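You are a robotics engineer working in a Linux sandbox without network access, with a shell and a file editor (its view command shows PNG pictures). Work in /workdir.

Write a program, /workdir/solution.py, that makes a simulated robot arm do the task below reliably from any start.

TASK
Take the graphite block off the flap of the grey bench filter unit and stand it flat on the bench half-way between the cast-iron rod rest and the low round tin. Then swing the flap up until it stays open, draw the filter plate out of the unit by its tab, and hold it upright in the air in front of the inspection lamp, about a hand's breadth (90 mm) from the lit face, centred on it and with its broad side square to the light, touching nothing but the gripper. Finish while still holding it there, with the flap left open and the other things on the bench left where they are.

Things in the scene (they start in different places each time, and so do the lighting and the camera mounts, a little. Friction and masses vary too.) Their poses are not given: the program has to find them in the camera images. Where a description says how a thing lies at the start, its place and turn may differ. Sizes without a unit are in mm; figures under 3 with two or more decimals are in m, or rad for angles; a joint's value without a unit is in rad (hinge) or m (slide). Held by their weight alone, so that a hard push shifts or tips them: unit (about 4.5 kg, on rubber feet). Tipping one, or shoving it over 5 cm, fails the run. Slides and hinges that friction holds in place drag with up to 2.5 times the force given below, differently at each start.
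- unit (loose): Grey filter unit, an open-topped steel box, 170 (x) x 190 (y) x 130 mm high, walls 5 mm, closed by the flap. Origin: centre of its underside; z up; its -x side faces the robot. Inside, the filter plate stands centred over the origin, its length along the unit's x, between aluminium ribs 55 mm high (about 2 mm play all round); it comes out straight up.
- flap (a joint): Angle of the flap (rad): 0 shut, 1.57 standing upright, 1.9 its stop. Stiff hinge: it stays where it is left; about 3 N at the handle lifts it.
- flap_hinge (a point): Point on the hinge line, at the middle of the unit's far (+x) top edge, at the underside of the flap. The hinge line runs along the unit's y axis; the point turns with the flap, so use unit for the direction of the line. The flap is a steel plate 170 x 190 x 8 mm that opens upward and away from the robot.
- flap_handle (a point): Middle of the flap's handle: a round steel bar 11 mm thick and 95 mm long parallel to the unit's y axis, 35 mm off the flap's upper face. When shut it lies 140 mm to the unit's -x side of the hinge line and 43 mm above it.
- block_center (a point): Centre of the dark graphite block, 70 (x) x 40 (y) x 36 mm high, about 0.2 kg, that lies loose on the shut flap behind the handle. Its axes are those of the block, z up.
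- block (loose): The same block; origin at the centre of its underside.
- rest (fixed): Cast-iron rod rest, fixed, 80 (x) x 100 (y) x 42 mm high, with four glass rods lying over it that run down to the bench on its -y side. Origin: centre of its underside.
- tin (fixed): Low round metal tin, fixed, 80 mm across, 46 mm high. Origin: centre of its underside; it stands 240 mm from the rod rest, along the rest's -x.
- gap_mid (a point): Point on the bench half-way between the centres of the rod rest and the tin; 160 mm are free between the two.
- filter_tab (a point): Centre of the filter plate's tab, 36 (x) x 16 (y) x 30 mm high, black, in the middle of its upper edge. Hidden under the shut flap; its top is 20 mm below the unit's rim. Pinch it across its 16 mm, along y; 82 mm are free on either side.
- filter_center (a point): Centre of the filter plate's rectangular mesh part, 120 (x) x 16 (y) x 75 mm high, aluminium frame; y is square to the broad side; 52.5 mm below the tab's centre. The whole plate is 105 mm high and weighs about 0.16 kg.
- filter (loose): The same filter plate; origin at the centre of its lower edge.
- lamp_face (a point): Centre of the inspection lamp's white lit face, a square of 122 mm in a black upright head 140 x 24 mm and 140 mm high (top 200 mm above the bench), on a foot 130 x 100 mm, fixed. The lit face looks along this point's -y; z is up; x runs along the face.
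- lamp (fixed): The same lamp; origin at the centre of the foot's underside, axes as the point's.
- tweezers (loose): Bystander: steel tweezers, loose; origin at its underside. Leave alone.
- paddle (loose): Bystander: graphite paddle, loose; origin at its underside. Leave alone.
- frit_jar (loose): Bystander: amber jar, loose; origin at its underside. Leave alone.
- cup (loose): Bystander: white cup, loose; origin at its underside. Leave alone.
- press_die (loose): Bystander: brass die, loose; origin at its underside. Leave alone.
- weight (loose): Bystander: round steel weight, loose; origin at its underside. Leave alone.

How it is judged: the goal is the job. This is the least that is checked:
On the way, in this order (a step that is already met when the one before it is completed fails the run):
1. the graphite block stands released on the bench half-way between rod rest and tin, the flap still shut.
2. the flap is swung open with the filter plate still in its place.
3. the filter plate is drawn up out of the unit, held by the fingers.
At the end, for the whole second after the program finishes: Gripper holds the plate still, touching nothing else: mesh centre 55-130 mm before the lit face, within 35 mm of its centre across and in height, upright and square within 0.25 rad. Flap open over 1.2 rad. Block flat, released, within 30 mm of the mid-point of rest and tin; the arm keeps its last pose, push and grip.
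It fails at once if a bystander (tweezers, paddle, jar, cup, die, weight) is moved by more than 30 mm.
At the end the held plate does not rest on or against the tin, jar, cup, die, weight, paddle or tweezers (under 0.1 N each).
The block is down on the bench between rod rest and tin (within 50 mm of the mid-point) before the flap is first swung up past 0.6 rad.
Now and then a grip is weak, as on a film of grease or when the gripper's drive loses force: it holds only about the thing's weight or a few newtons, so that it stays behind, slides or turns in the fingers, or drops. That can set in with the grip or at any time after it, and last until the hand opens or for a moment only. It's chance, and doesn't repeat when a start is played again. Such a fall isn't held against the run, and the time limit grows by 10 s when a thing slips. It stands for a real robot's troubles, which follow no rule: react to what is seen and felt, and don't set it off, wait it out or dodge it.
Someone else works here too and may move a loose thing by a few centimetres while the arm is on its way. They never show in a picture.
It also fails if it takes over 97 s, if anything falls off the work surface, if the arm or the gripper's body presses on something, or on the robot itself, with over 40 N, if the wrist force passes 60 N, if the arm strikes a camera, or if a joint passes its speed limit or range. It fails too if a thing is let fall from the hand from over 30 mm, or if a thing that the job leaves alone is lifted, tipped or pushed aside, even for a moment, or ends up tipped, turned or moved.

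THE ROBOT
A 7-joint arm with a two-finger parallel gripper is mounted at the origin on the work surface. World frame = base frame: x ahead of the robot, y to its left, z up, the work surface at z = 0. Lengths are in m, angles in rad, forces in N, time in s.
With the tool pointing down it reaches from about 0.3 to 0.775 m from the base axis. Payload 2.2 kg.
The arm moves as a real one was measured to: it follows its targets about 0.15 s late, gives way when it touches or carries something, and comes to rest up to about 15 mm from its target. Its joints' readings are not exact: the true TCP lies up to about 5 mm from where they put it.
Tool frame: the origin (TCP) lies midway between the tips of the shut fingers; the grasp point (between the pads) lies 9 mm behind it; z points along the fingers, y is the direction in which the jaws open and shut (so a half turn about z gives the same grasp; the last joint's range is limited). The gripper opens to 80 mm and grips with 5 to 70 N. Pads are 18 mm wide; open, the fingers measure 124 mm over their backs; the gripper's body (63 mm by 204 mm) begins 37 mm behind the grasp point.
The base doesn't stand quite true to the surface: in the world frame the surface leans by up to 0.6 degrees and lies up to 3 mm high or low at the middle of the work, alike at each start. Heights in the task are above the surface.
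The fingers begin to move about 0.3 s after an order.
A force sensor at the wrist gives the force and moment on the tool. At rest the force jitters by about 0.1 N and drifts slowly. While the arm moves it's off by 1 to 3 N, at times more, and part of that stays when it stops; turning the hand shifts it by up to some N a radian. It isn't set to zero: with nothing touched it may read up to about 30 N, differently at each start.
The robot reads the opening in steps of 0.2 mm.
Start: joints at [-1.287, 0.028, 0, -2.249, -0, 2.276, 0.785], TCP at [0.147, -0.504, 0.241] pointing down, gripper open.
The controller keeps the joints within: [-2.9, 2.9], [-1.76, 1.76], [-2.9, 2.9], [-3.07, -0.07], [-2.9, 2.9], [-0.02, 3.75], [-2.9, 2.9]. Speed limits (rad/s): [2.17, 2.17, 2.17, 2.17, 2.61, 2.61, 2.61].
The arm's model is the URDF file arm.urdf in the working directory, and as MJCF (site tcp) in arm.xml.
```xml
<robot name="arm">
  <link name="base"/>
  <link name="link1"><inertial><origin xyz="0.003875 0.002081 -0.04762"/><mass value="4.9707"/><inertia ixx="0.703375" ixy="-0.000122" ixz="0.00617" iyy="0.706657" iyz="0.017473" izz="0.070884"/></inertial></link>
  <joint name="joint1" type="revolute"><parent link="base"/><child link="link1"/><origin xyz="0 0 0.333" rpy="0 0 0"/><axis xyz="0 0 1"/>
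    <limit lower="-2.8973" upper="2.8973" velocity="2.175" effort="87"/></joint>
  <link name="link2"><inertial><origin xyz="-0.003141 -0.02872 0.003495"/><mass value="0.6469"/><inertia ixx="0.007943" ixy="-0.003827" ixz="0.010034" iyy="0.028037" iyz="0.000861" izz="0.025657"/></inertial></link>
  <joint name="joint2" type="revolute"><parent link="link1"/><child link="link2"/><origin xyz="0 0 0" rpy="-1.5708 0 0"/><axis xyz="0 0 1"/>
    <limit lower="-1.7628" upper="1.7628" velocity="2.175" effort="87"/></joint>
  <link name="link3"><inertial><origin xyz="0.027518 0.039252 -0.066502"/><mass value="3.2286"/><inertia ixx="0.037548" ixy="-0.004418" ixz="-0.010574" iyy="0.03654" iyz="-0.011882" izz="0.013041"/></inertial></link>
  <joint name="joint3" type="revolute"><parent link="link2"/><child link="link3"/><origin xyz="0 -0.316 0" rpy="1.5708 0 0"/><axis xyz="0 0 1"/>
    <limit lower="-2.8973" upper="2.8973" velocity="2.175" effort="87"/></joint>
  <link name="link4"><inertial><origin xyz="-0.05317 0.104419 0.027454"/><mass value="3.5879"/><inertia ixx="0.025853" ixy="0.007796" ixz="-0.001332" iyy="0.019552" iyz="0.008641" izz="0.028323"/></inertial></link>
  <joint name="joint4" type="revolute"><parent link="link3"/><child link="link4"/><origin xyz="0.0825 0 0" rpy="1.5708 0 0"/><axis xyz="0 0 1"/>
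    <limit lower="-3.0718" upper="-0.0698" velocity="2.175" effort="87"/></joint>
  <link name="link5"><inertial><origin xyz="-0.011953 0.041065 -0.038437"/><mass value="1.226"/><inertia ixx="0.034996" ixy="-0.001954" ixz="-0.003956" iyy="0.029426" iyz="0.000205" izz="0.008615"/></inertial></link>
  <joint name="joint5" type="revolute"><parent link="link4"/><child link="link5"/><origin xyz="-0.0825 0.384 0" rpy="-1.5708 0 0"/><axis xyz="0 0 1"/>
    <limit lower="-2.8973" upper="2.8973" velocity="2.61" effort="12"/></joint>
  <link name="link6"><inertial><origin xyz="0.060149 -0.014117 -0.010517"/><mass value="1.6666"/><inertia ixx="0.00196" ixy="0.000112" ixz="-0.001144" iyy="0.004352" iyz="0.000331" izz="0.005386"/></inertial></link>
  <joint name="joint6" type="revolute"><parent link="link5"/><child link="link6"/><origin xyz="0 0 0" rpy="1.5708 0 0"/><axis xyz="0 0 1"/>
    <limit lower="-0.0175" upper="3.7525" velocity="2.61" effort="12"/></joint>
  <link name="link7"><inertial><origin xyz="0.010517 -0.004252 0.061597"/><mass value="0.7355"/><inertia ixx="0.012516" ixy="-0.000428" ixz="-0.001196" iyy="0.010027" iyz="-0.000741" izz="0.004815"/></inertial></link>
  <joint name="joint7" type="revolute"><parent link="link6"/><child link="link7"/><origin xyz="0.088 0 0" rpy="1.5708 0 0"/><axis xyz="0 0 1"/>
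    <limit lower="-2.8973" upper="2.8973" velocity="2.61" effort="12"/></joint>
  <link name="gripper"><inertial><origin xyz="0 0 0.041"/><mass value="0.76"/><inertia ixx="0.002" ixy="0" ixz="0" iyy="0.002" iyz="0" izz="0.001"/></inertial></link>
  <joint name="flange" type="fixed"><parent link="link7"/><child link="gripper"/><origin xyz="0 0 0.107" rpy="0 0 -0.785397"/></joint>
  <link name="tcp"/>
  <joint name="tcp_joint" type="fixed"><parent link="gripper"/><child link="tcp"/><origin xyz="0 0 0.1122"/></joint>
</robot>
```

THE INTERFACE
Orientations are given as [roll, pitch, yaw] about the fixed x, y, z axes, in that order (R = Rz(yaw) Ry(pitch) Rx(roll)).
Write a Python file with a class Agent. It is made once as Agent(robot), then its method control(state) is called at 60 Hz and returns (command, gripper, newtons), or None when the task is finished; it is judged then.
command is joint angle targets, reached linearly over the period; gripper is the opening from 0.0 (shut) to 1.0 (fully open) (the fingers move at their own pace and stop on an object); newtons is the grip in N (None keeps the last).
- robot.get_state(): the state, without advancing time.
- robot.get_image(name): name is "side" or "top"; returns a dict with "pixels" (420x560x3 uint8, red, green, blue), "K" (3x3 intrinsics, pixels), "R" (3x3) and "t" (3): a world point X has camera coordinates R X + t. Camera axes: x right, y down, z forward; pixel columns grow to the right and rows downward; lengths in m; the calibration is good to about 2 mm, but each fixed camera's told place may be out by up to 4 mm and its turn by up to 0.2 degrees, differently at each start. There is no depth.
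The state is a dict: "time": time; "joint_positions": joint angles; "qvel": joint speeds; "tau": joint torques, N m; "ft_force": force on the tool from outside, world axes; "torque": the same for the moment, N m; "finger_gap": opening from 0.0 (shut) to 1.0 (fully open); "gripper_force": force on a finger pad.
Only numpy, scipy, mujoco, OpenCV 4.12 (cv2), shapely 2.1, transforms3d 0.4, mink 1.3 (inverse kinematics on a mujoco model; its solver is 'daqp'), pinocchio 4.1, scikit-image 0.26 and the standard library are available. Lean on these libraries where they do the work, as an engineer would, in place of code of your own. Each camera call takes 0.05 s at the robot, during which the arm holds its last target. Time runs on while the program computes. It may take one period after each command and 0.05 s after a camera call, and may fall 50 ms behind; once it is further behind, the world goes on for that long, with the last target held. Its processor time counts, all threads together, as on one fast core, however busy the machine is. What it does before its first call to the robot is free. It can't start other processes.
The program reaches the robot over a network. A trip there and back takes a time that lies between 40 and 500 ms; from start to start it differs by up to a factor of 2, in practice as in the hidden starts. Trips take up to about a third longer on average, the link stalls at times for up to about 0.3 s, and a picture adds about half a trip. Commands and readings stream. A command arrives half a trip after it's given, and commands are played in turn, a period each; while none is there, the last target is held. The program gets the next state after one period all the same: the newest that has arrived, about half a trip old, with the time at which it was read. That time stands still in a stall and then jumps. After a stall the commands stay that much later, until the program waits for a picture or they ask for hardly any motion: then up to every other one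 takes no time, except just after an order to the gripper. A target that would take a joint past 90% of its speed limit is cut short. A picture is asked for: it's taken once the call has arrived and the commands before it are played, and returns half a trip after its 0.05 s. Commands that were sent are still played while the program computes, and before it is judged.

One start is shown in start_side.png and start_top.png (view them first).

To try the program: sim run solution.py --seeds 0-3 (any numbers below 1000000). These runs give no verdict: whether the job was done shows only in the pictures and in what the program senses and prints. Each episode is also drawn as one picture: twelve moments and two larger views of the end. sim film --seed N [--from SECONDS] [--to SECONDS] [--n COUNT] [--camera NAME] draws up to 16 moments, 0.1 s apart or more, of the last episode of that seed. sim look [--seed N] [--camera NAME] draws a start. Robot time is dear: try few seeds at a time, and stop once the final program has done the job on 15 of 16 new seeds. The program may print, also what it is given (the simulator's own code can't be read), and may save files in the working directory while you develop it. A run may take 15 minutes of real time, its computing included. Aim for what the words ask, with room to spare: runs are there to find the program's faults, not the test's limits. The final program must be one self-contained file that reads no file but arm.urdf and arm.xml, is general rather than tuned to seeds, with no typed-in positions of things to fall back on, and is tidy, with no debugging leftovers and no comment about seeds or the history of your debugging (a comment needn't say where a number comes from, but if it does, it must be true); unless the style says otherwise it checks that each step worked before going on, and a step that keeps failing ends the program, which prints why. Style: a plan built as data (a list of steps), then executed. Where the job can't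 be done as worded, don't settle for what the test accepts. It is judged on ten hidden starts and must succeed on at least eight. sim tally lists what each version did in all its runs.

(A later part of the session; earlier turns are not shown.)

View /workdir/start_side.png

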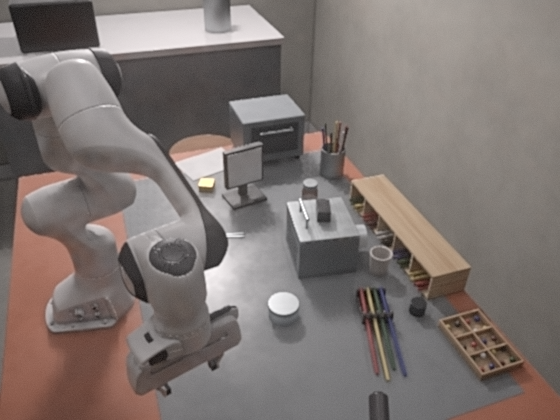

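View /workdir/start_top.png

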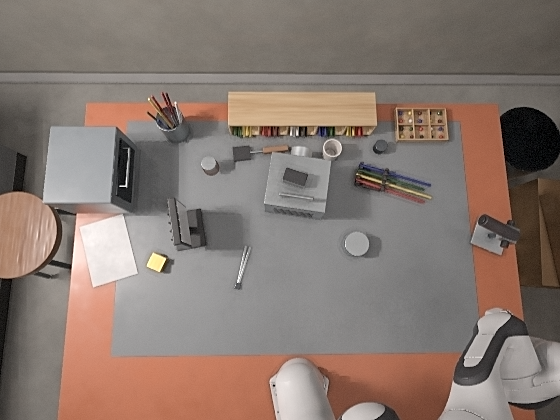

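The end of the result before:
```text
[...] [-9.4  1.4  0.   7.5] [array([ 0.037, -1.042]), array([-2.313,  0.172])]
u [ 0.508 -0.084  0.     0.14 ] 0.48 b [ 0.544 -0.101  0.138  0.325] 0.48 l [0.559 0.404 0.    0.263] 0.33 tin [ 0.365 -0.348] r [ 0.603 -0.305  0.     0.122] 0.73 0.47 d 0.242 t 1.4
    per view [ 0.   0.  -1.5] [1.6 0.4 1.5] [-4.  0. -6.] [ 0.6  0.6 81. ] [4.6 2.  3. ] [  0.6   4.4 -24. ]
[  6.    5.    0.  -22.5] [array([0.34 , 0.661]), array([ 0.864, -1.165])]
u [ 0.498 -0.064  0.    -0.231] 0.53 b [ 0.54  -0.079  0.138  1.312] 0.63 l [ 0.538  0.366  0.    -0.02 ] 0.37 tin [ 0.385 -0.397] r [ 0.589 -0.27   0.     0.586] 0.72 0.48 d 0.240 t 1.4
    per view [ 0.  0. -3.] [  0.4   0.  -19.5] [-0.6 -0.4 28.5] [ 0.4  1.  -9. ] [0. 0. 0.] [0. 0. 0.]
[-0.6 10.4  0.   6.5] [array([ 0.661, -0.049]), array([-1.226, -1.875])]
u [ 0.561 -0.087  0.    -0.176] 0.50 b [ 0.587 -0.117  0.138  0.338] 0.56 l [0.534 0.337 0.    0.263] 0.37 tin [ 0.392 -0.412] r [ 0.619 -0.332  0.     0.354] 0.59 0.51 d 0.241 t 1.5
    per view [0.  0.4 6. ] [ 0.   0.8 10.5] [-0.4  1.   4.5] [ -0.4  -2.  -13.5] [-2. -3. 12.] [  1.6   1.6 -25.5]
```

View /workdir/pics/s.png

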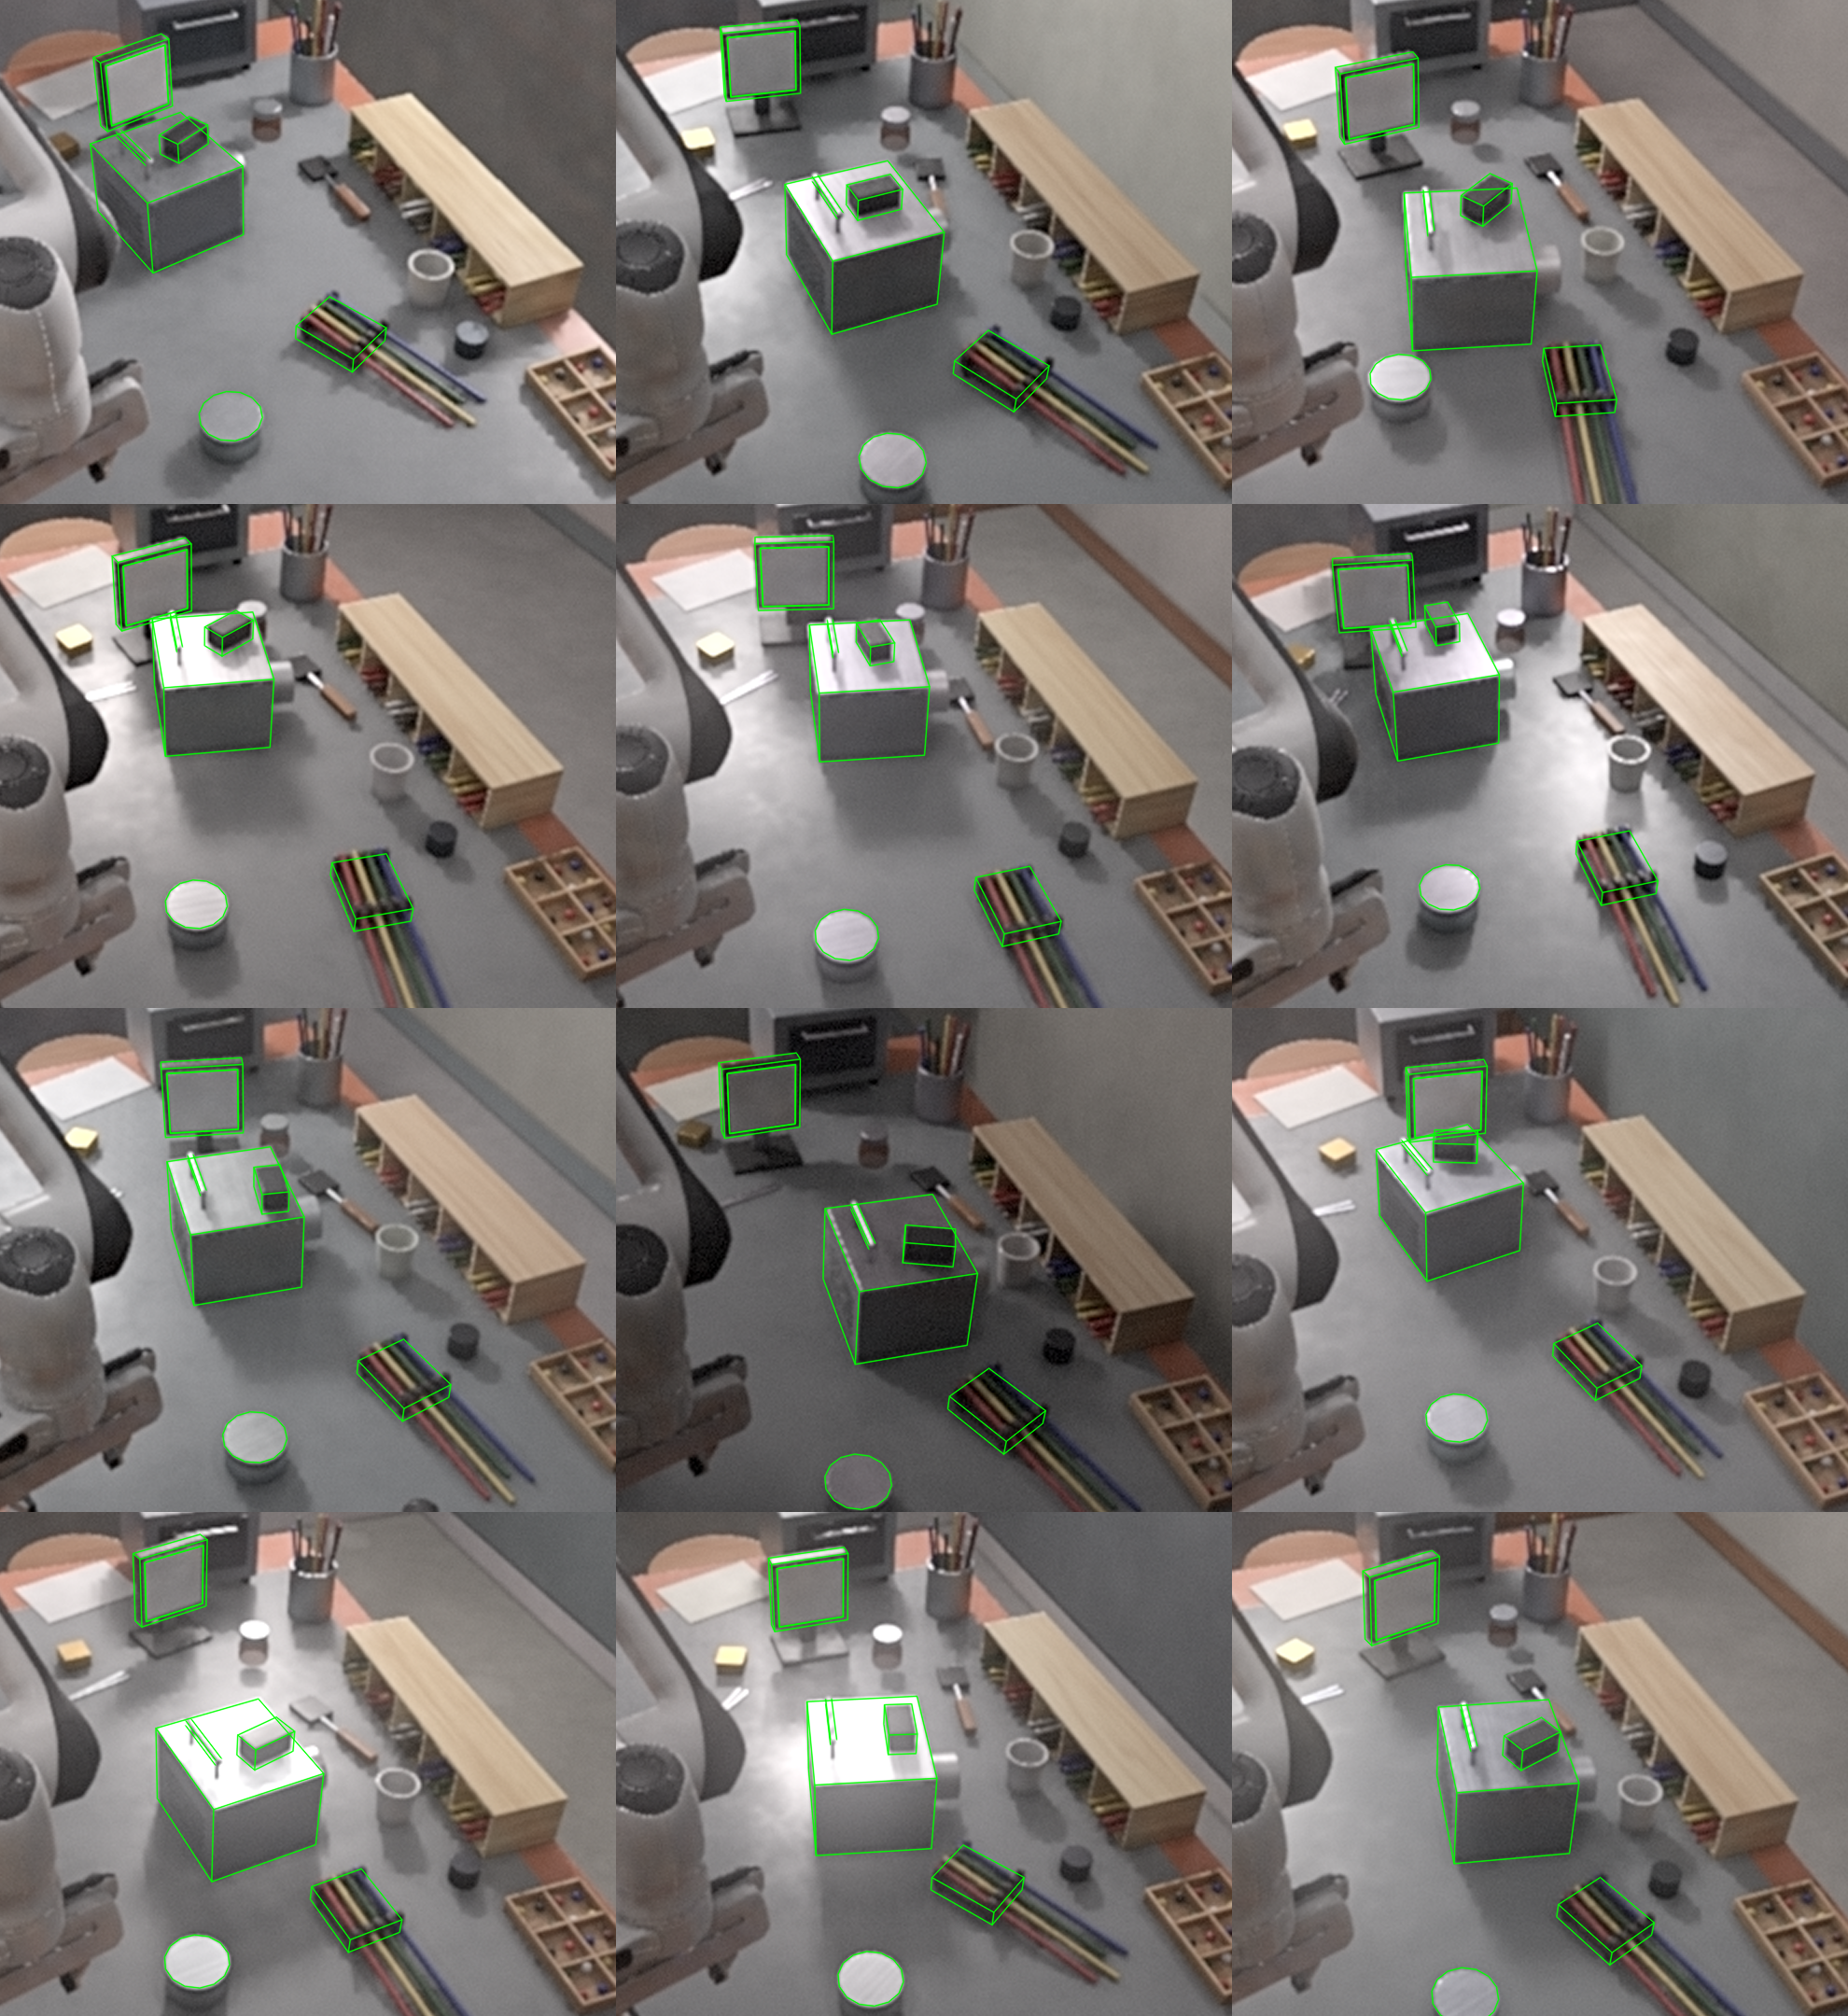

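```bash
cd /workdir; cat > exp_tail.py <<'E'
import pickle
def down(yaw): return rot_z(yaw)@np.diag([1.,-1,-1])
class Agent:
    def __init__(s,robot):
        s.robot=robot; s.m=mujoco.MjModel.from_xml_path('arm.xml'); s.c=mink.Configuration(s.m); s.d=mujoco.MjData(s.m)
        s.st=robot.get_state(); s.q=s.st['joint_positions'].copy(); s.c.update(s.q)
        s.ft=mink.FrameTask('tcp','site',1.0,0.5,lm_damping=0.01); s.pt=mink.PostureTask(s.m,[0,0,.02,0,0,0,0]); s.pt.set_target(s.q)
        s.p,R=s.fk(s.q); s.yaw=np.arctan2(R[1,0],R[0,0]); s.g=1.; s.L=[]; s.gen=s.run()
    def fk(s,q):
        s.d.qpos[:]=q; mujoco.mj_kinematics(s.m,s.d); return s.d.site_xpos[0].copy(),s.d.site_xmat[0].reshape(3,3).copy()
    def go(s,p,yaw,T,w=1.2,guard=None):
        p0,y0=s.p.copy(),s.yaw; n=int(T*60); f0=s.st['ft_force'].copy()
        for i in range(1,n+1):
            u=i/n; u=u if guard else u**3*(10-15*u+6*u*u); s.p=p0+u*(np.array(p)-p0); s.yaw=y0+u*(yaw-y0); yield
            if guard and s.st['ft_force'][2]-f0[2]>guard: break
        for i in range(int(w*60)): yield
        pm,R=s.fk(s.st['joint_positions']); print('%.1f'%s.st['time'],s.p.round(3),'err',((pm-s.p)*1e3).round(1),'rot',(Rotation.from_matrix(R@down(s.yaw).T).as_rotvec()*1e3).round(0),'dq',((s.st['joint_positions']-s.q)*1e3).round(1),'F',s.st['ft_force'].round(1),s.st['torque'].round(2))
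    def run(s):
        V=[View(s.robot.get_image(n)) for n in('top','side')]; a,b,_=find_unit(V); u,_=register(V,a,b); print(u)
        s.g=0
        yield from s.go([.35,-.35,.32],-.5,1.5)
        p=to_world(u,[-.025,-.075,.3])
        yield from s.go(p,u[3],1.5)
        for d in ([.004,0,0],[.008,0,0],[0,0,0],[0,.004,0],[0,.008,0],[0,0,0],[0,0,.004],[0,0,.008],[0,0,0]): yield from s.go(p+d,u[3],.3,.6)
        p[2]=.16; yield from s.go(p,u[3],1.2)
        p[2]=.11; yield from s.go(p,u[3],3,guard=5)
        yield from s.go(s.p-[0,0,.003],u[3],.3,.6)
        p[2]=.3; yield from s.go(p,u[3],1.2)
        yield from s.go([.72,0,.3],1.5,2)
        pickle.dump(s.L,open('/workdir/data/exp.pkl','wb'))
    def control(s,st):
        s.st=st
        try: next(s.gen)
        except StopIteration: return None
        s.ft.set_target(mink.SE3.from_rotation_and_translation(mink.SO3.from_matrix(down(s.yaw)),s.p))
        for _ in range(2): s.c.integrate_inplace(mink.solve_ik(s.c,[s.ft,s.pt],DT,'daqp',1e-5),DT)
        s.q=s.c.q; s.L.append([st['time'],*s.p,*s.fk(st['joint_positions'])[0],*st['ft_force'],st['finger_gap']])
        return s.q,s.g,20
E
cat p0_head.py p1_vision.py exp_tail.py > exp.py; sim run exp.py --seeds 2; python -c "
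import pickle,numpy as np
np.set_printoptions(precision=1,suppress=True,linewidth=200)
L=np.array(pickle.load(open('data/exp.pkl','rb')))
for r in L[::10]:
  if r[0]<8 or r[0]>15.5: print('%.2f'%r[0],r[1:4]*1e3,(r[4:7]-r[1:4])*1e3,r[7:10],'%.2f'%r[10])"
```

```text
seed 2: ran (27.89 s, 0.97 s of it while the program computed)
  peaks (forces smoothed over 0.04 s; joint_speed as a share of its limit): {'wrist_N': 10.91, 'joint_speed': 0.63}
  printed:
    [ 0.5453  0.1224  0.     -0.2055]
    4.0 [ 0.35 -0.35  0.32] err [ 1.  -0.5 -4.5] rot [-13.  -9. -15.] dq [-17.5  -1.1  18.5 -16.9  -0.   31.   16.2] F [  0.1  -3.5 -12.5] [ 0.22 -0.09  0.03]
    6.8 [0.506 0.054 0.3  ] err [-4.4 -1.2 -2.4] rot [1. 5. 9.] dq [-19.5  -7.7  17.4 -14.    3.4   1.2 -12.6] F [ -0.   -3.3 -12.8] [ 0.23 -0.04  0.02]
    7.6 [0.51  0.054 0.3  ] err [-5.7 -1.1 -1.4] rot [1. 2. 8.] dq [-18.7 -14.2  16.9 -19.4   3.4   2.9 -11.8] F [ -0.5  -3.  -12.8] [ 0.23 -0.05 -0.  ]
    8.5 [0.514 0.054 0.3  ] err [-5.4 -1.  -1.5] rot [1. 1. 8.] dq [-17.9 -13.6  16.3 -19.5   3.4   4.7 -11. ] F [ -0.2  -3.2 -12.9] [ 0.24 -0.05  0.01]
    9.4 [0.506 0.054 0.3  ] err [ 1.3 -0.6 -3.1] rot [1. 5. 9.] dq [-18.5   9.6  16.3   3.7   3.4   1.2 -12.6] F [ -0.5  -3.3 -12.8] [ 0.24 -0.05  0.01]
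    10.3 [0.506 0.058 0.3  ] err [ 0.9 -0.5 -3.1] rot [ 1.  5. 12.] dq [-18.1   8.3  16.3   2.2   3.4   1.4 -16. ] F [ -0.3  -3.3 -13.1] [ 0.24 -0.05  0.01]
    11.2 [0.506 0.062 0.3  ] err [ 0.4 -0.5 -3.1] rot [ 1.  5. 12.] dq [-17.5   6.9  15.8   0.7   3.4   1.6 -15.8] F [ -0.2  -3.5 -12.9] [ 0.24 -0.04  0.02]
    12.2 [0.506 0.054 0.3  ] err [ 1.2  0.9 -3.1] rot [ 2.  5. -1.] dq [-1.9  9.6  2.5  3.7  3.4  1.2 -0.2] F [  0.2  -3.  -12.5] [ 0.24 -0.04  0.02]
    13.0 [0.506 0.054 0.304] err [ 1.3  0.9 -5.6] rot [ 2.  2. -1.] dq [-1.9 10.9  2.5 -2.3  3.4 11.5 -0.2] F [ -0.3  -3.3 -12.7] [ 0.24 -0.05  0.01]
    13.9 [0.506 0.054 0.308] err [ 2.2  1.  -5.6] rot [ 3. -6. -1.] dq [-1.9  9.1  2.5 -6.4  3.4 21.7 -0.2] F [  0.1  -3.1 -13.1] [ 0.24 -0.04  0.02]
    14.8 [0.506 0.054 0.3  ] err [-1.   0.6 -1.8] rot [ 2.  3. -1.] dq [-1.9  0.7  2.5 -3.3  3.4  1.2 -0.2] F [ -0.2  -3.3 -13. ] [ 0.24 -0.05  0.01]
    17.2 [0.506 0.054 0.16 ] err [-4.1  0.1 -1.3] rot [ 0. 21. -2.] dq [ -1.9   0.3   2.5   1.9   3.4 -22.6  -0.2] F [ -0.1  -3.4 -12.9] [ 0.25 -0.07  0.01]
    19.9 [0.506 0.054 0.136] err [-4.9  0.   5.8] rot [ 0. 21. -2.] dq [ -1.9 -17.5   2.5   0.7   3.4 -39.1  -0.2] F [-3.2 -3.7 -5.8] [0.15 0.6  0.04]
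    20.8 [0.506 0.054 0.133] err [-4.9  0.   8.7] rot [ 0. 20. -2.] dq [ -1.9 -24.3   2.5   0.7   3.4 -45.2  -0.2] F [-4.2 -4.1 -2.8] [0.12 0.8  0.04]
    23.2 [0.506 0.054 0.3  ] err [ 0.4  0.8 -3.5] rot [  4. -14.  -1.] dq [ -1.9  -2.4   2.5 -15.7   3.4  27.6  -0.2] F [ -0.2  -3.1 -12.6] [ 0.23 -0.02  0.01]
    26.4 [0.72 0.   0.3 ] err [-2.8  1.8 -1.2] rot [  1. -17. -15.] dq [  5.7 -25.1  -4.7 -47.3   3.4  38.9  16.1] F [ -0.6  -3.4 -12.6] [ 0.05  0.25 -0.05]
seed 2 drawn, picture: /workdir/pics/film_13_2.png
1 run
0.00 [ 146.6 -502.5  239.9] [-0. -0. -0.] [ -0.4  -3.2 -12.8] 1.00
1.52 [ 149.6 -500.2  241.1] [-3.1 -2.3 -1.3] [ -0.   -3.5 -12.3] 1.00
1.68 [ 164.2 -489.2  246.9] [-17.8 -12.   -8.2] [ -1.   -3.5 -12.8] 1.00
1.85 [ 192.7 -467.9  258.1] [-36.7 -30.2 -19.1] [ -1.3  -3.9 -13.5] 0.89
2.00 [ 231.4 -438.9  273.3] [-53.  -48.9 -29.3] [ -1.8  -3.4 -13.4] 0.71
2.18 [ 273.4 -407.4  289.9] [-54.4 -52.8 -30.3] [ -0.3  -2.1 -13.1] 0.49
2.35 [ 310.6 -379.5  304.5] [-50.2 -48.  -26.7] [ -0.1  -2.8 -12.6] 0.28
2.51 [ 336.4 -360.2  314.7] [-38.8 -35.7 -21.7] [  0.4  -3.  -12.3] 0.08
2.68 [ 348.3 -351.3  319.3] [-18.1 -15.9 -13.7] [ -0.1  -2.7 -12.5] 0.01
2.83 [ 350. -350.  320.] [-3.  -3.9 -7.3] [ -0.3  -2.3 -13.2] 0.01
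3.02 [ 350. -350.  320.] [ 2.5  0.6 -4.5] [  0.1  -3.2 -12.7] 0.01
3.17 [ 350. -350.  320.] [ 1.1 -0.4 -4.5] [ -0.1  -3.3 -12.8] 0.01
3.35 [ 350. -350.  320.] [ 0.9 -0.6 -4.5] [  0.1  -3.5 -12.5] 0.01
3.51 [ 350. -350.  320.] [ 1.  -0.5 -4.5] [  0.2  -3.5 -12.5] 0.01
3.67 [ 350. -350.  320.] [ 1.  -0.5 -4.5] [  0.1  -3.5 -12.5] 0.01
3.83 [ 350. -350.  320.] [ 1.  -0.5 -4.5] [  0.1  -3.5 -12.5] 0.01
4.02 [ 350. -350.  320.] [ 1.  -0.5 -4.5] [ -0.   -3.5 -12.6] 0.01
4.18 [ 351.3 -346.5  319.8] [-0.3 -4.  -4.3] [  0.1  -3.5 -12.4] 0.01
4.35 [ 360.4 -323.   318.7] [ -9.1 -27.1  -3.2] [ -0.2  -3.7 -12.6] 0.01
4.52 [ 380.1 -271.7  316.1] [-22.7 -69.7  -1.4] [ -1.6  -4.6 -11.5] 0.01
4.68 [ 408.5 -197.9  312.5] [ -32.5 -108.3   -1.3] [ -1.2  -5.7 -11.8] 0.01
4.73 [ 440.7 -114.5  308.3] [ -56.7 -174.2    1.8] [  0.3  -5.5 -11.7] 0.01
5.01 [470.3 -37.5 304.5] [ -49.2 -141.7    3.7] [  1.4   1.4 -13.6] 0.01
5.18 [492.   19.  301.7] [ -61.6 -163.     5.9] [ -1.4  -8.  -14.1] 0.01
5.35 [503.2  48.  300.3] [-47.1 -99.8   5.8] [  0.   -0.8 -13.3] 0.01
5.52 [505.5  54.1 300. ] [-29.7 -37.7   3.9] [ -1.4  -1.1 -12.3] 0.01
5.68 [505.5  54.1 300. ] [-14.3  -7.4  -0. ] [  0.4  -2.3 -13.1] 0.01
5.84 [505.5  54.1 300. ] [-6.3  0.5 -2.7] [ -0.1  -2.7 -12.7] 0.01
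6.01 [505.5  54.1 300. ] [-4.5 -1.2 -2.5] [ -0.4  -3.2 -12.7] 0.01
6.18 [505.5  54.1 300. ] [-4.3 -1.4 -2.4] [ -0.3  -2.9 -12.8] 0.01
6.33 [505.5  54.1 300. ] [-4.4 -1.2 -2.4] [  0.1  -3.3 -12.9] 0.01
6.52 [505.5  54.1 300. ] [-4.4 -1.2 -2.4] [ -0.2  -3.3 -12.9] 0.01
6.68 [505.5  54.1 300. ] [-4.4 -1.2 -2.4] [ -0.1  -3.3 -12.9] 0.01
6.85 [506.7  54.1 300. ] [-5.5 -1.2 -2.4] [ -0.   -3.3 -12.8] 0.01
7.02 [509.5  54.1 300. ] [-8.3 -1.2 -2.3] [ -0.1  -3.4 -12.8] 0.01
7.17 [509.5  54.1 300. ] [-7.2 -1.2 -1.2] [ -0.4  -3.  -12.5] 0.01
7.35 [509.5  54.1 300. ] [-5.9 -1.2 -1. ] [ -0.7  -2.9 -12.8] 0.01
7.51 [509.5  54.1 300. ] [-5.7 -1.1 -1.4] [ -0.5  -3.  -13. ] 0.01
7.67 [509.7  54.1 300. ] [-5.8 -1.1 -1.4] [ -0.6  -3.  -12.8] 0.01
7.85 [513.   54.1 300. ] [-9.1 -1.1 -1.3] [ -0.6  -3.  -12.9] 0.01
15.68 [505.5  54.1 181.3] [-7.4 -0.1 51.4] [  0.2  -2.7 -12.9] 0.01
15.85 [505.5  54.1 163.9] [-7.4 -0.2 30.7] [ -0.4  -2.8 -12.7] 0.01
16.02 [505.5  54.1 160. ] [-6.5 -0.1  9.1] [ -0.2  -3.6 -13.4] 0.01
16.18 [505.5  54.1 160. ] [-5.   0.  -1.1] [  0.   -3.1 -13.3] 0.01
16.35 [505.5  54.1 160. ] [-4.2  0.1 -1.4] [  0.1  -3.2 -12.8] 0.01
16.52 [505.5  54.1 160. ] [-4.1  0.1 -1.3] [  0.   -3.3 -12.8] 0.01
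16.66 [505.5  54.1 160. ] [-4.1  0.1 -1.3] [  0.1  -3.2 -12.9] 0.01
16.79 [505.5  54.1 160. ] [-4.1  0.1 -1.3] [  0.   -3.4 -12.9] 0.01
17.01 [505.5  54.1 160. ] [-4.1  0.1 -1.3] [ -0.1  -3.3 -12.9] 0.01
17.18 [505.5  54.1 160. ] [-4.1  0.1 -1.3] [ -0.2  -3.4 -13. ] 0.01
17.34 [505.5  54.1 158.1] [-4.1  0.1  0.6] [ -0.1  -3.3 -12.8] 0.01
17.51 [505.5  54.1 155.3] [-4.1  0.1  3.4] [ -0.   -3.4 -13. ] 0.01
17.68 [505.5  54.1 152.5] [-4.5  0.1  5.7] [ -0.2  -3.3 -12.9] 0.01
17.85 [505.5  54.1 149.7] [-5.  0.  6.] [ -0.4  -3.3 -12.5] 0.01
18.01 [505.5  54.1 146.9] [-5.   0.   5.8] [ -0.2  -3.3 -12.6] 0.01
18.18 [505.5  54.1 144.2] [-4.9  0.   5.8] [  0.1  -3.2 -12.5] 0.01
18.35 [505.5  54.1 141.4] [-4.9  0.   5.8] [ -0.1  -3.1 -12.5] 0.01
18.52 [505.5  54.1 138.6] [-4.9  0.   5.9] [ -0.2  -2.8 -13.1] 0.01
18.68 [505.5  54.1 136.1] [-4.9  0.   5.8] [-3.2 -4.2 -4.6] 0.01
18.84 [505.5  54.1 136.1] [-4.9  0.   5.8] [-3.1 -3.9 -6. ] 0.01
18.97 [505.5  54.1 136.1] [-4.9  0.   5.8] [-3.1 -3.7 -5.8] 0.01
19.18 [505.5  54.1 136.1] [-4.9  0.   5.8] [-3.2 -3.8 -5.9] 0.01
19.33 [505.5  54.1 136.1] [-4.9  0.   5.8] [-3.2 -3.8 -5.8] 0.01
19.52 [505.5  54.1 136.1] [-4.9  0.   5.8] [-3.1 -3.8 -5.8] 0.01
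19.68 [505.5  54.1 136.1] [-4.9  0.   5.8] [-3.2 -3.8 -5.8] 0.01
19.84 [505.5  54.1 136.1] [-4.9  0.   5.8] [-3.2 -3.8 -5.8] 0.01
20.01 [505.5  54.1 134.6] [-4.9  0.   7.3] [-3.2 -3.8 -5.9] 0.01
20.18 [505.5  54.1 133.1] [-4.9  0.   8.7] [-3.3 -3.7 -5. ] 0.01
20.35 [505.5  54.1 133.1] [-4.9  0.   8.7] [-4.2 -4.1 -2.7] 0.01
20.51 [505.5  54.1 133.1] [-4.9  0.   8.7] [-4.2 -4.  -2.7] 0.01
20.68 [505.5  54.1 133.1] [-4.9  0.   8.7] [-4.2 -4.1 -2.7] 0.01
20.85 [505.5  54.1 133.6] [-4.9  0.   8.2] [-4.2 -4.1 -2.7] 0.01
21.02 [505.5  54.1 143.9] [-4.9  0.  -2.1] [-4.2 -4.  -2.6] 0.01
21.18 [505.5  54.1 171.6] [ -4.8   0.  -29.6] [-3.2 -3.7 -8.2] 0.01
21.35 [505.5  54.1 212.2] [  0.1   0.6 -63.6] [ -0.3  -3.2 -14.3] 0.01
21.52 [505.5  54.1 254.1] [  7.5   1.4 -73.1] [  0.8  -3.  -14.2] 0.01
21.68 [505.5  54.1 285.1] [  7.9   1.5 -57.1] [ -0.7  -3.7 -11.9] 0.01
21.85 [505.5  54.1 298.7] [  3.9   1.1 -26.7] [ -0.2  -4.2 -11.9] 0.01
22.02 [505.5  54.1 300. ] [ 1.6  0.9 -6.6] [  0.1  -3.9 -11.5] 0.01
22.18 [505.5  54.1 300. ] [ 0.9  0.8 -3.3] [ -0.5  -2.7 -12.7] 0.01
22.34 [505.5  54.1 300. ] [ 0.5  0.8 -3.5] [ -0.1  -3.  -12.6] 0.01
22.51 [505.5  54.1 300. ] [ 0.4  0.8 -3.5] [ -0.2  -3.1 -12.6] 0.01
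22.68 [505.5  54.1 300. ] [ 0.4  0.8 -3.5] [ -0.3  -3.1 -12.6] 0.01
22.85 [505.5  54.1 300. ] [ 0.4  0.8 -3.5] [ -0.2  -3.2 -12.7] 0.01
23.02 [505.5  54.1 300. ] [ 0.4  0.8 -3.5] [ -0.2  -3.1 -12.6] 0.01
23.18 [505.5  54.1 300. ] [ 0.4  0.8 -3.5] [ -0.2  -3.1 -12.6] 0.01
23.32 [507.   53.7 300. ] [-1.   1.1 -3.5] [ -0.3  -3.2 -12.7] 0.01
23.52 [514.2  51.9 300. ] [-8.3  3.  -3.5] [ -0.3  -3.2 -12.6] 0.01
23.68 [529.7  48.  300. ] [-22.8   6.9  -2.5] [ -0.6  -2.9 -12.6] 0.01
23.85 [553.2  42.1 300. ] [-38.   10.8   0.3] [ -0.4  -3.2 -12.2] 0.01
24.02 [583.   34.5 300. ] [-49.3  12.4   1. ] [ -0.8  -3.9 -12.4] 0.01
24.18 [616.1  26.2 300. ] [-55.7  13.4   0.7] [  0.1  -2.9 -12.6] 0.01
24.34 [648.8  18.  300. ] [-58.6  13.8   0.7] [ -1.5  -3.6 -12.7] 0.01
24.52 [677.6  10.7 300. ] [-56.7  13.1  -0.8] [ -1.   -3.6 -12.7] 0.01
24.68 [699.6   5.1 300. ] [-49.7  11.7   0.2] [ -0.3  -3.2 -13.3] 0.01
24.85 [713.4   1.7 300. ] [-36.4   7.8  -0.2] [  0.1  -3.1 -12.8] 0.01
25.01 [719.2   0.2 300. ] [-22.2   4.7  -1.6] [ -0.5  -2.3 -13.2] 0.01
25.06 [720.   0. 300.] [-18.2   3.9  -1.9] [ -0.6  -3.  -13.1] 0.01
25.34 [720.   0. 300.] [-4.2  1.8 -2.2] [ -0.5  -3.7 -13.3] 0.01
25.50 [720.   0. 300.] [-2.9  1.8 -1.6] [ -1.1  -3.2 -12.3] 0.01
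25.68 [720.   0. 300.] [-2.8  1.8 -1.1] [ -0.7  -3.4 -12.6] 0.01
25.85 [720.   0. 300.] [-2.8  1.8 -1.2] [ -0.7  -3.3 -12.6] 0.01
26.01 [720.   0. 300.] [-2.8  1.8 -1.2] [ -0.5  -3.3 -12.6] 0.01
26.18 [720.   0. 300.] [-2.8  1.8 -1.2] [ -0.6  -3.4 -12.5] 0.01
26.35 [720.   0. 300.] [-2.8  1.8 -1.2] [ -0.5  -3.5 -12.5] 0.01
```

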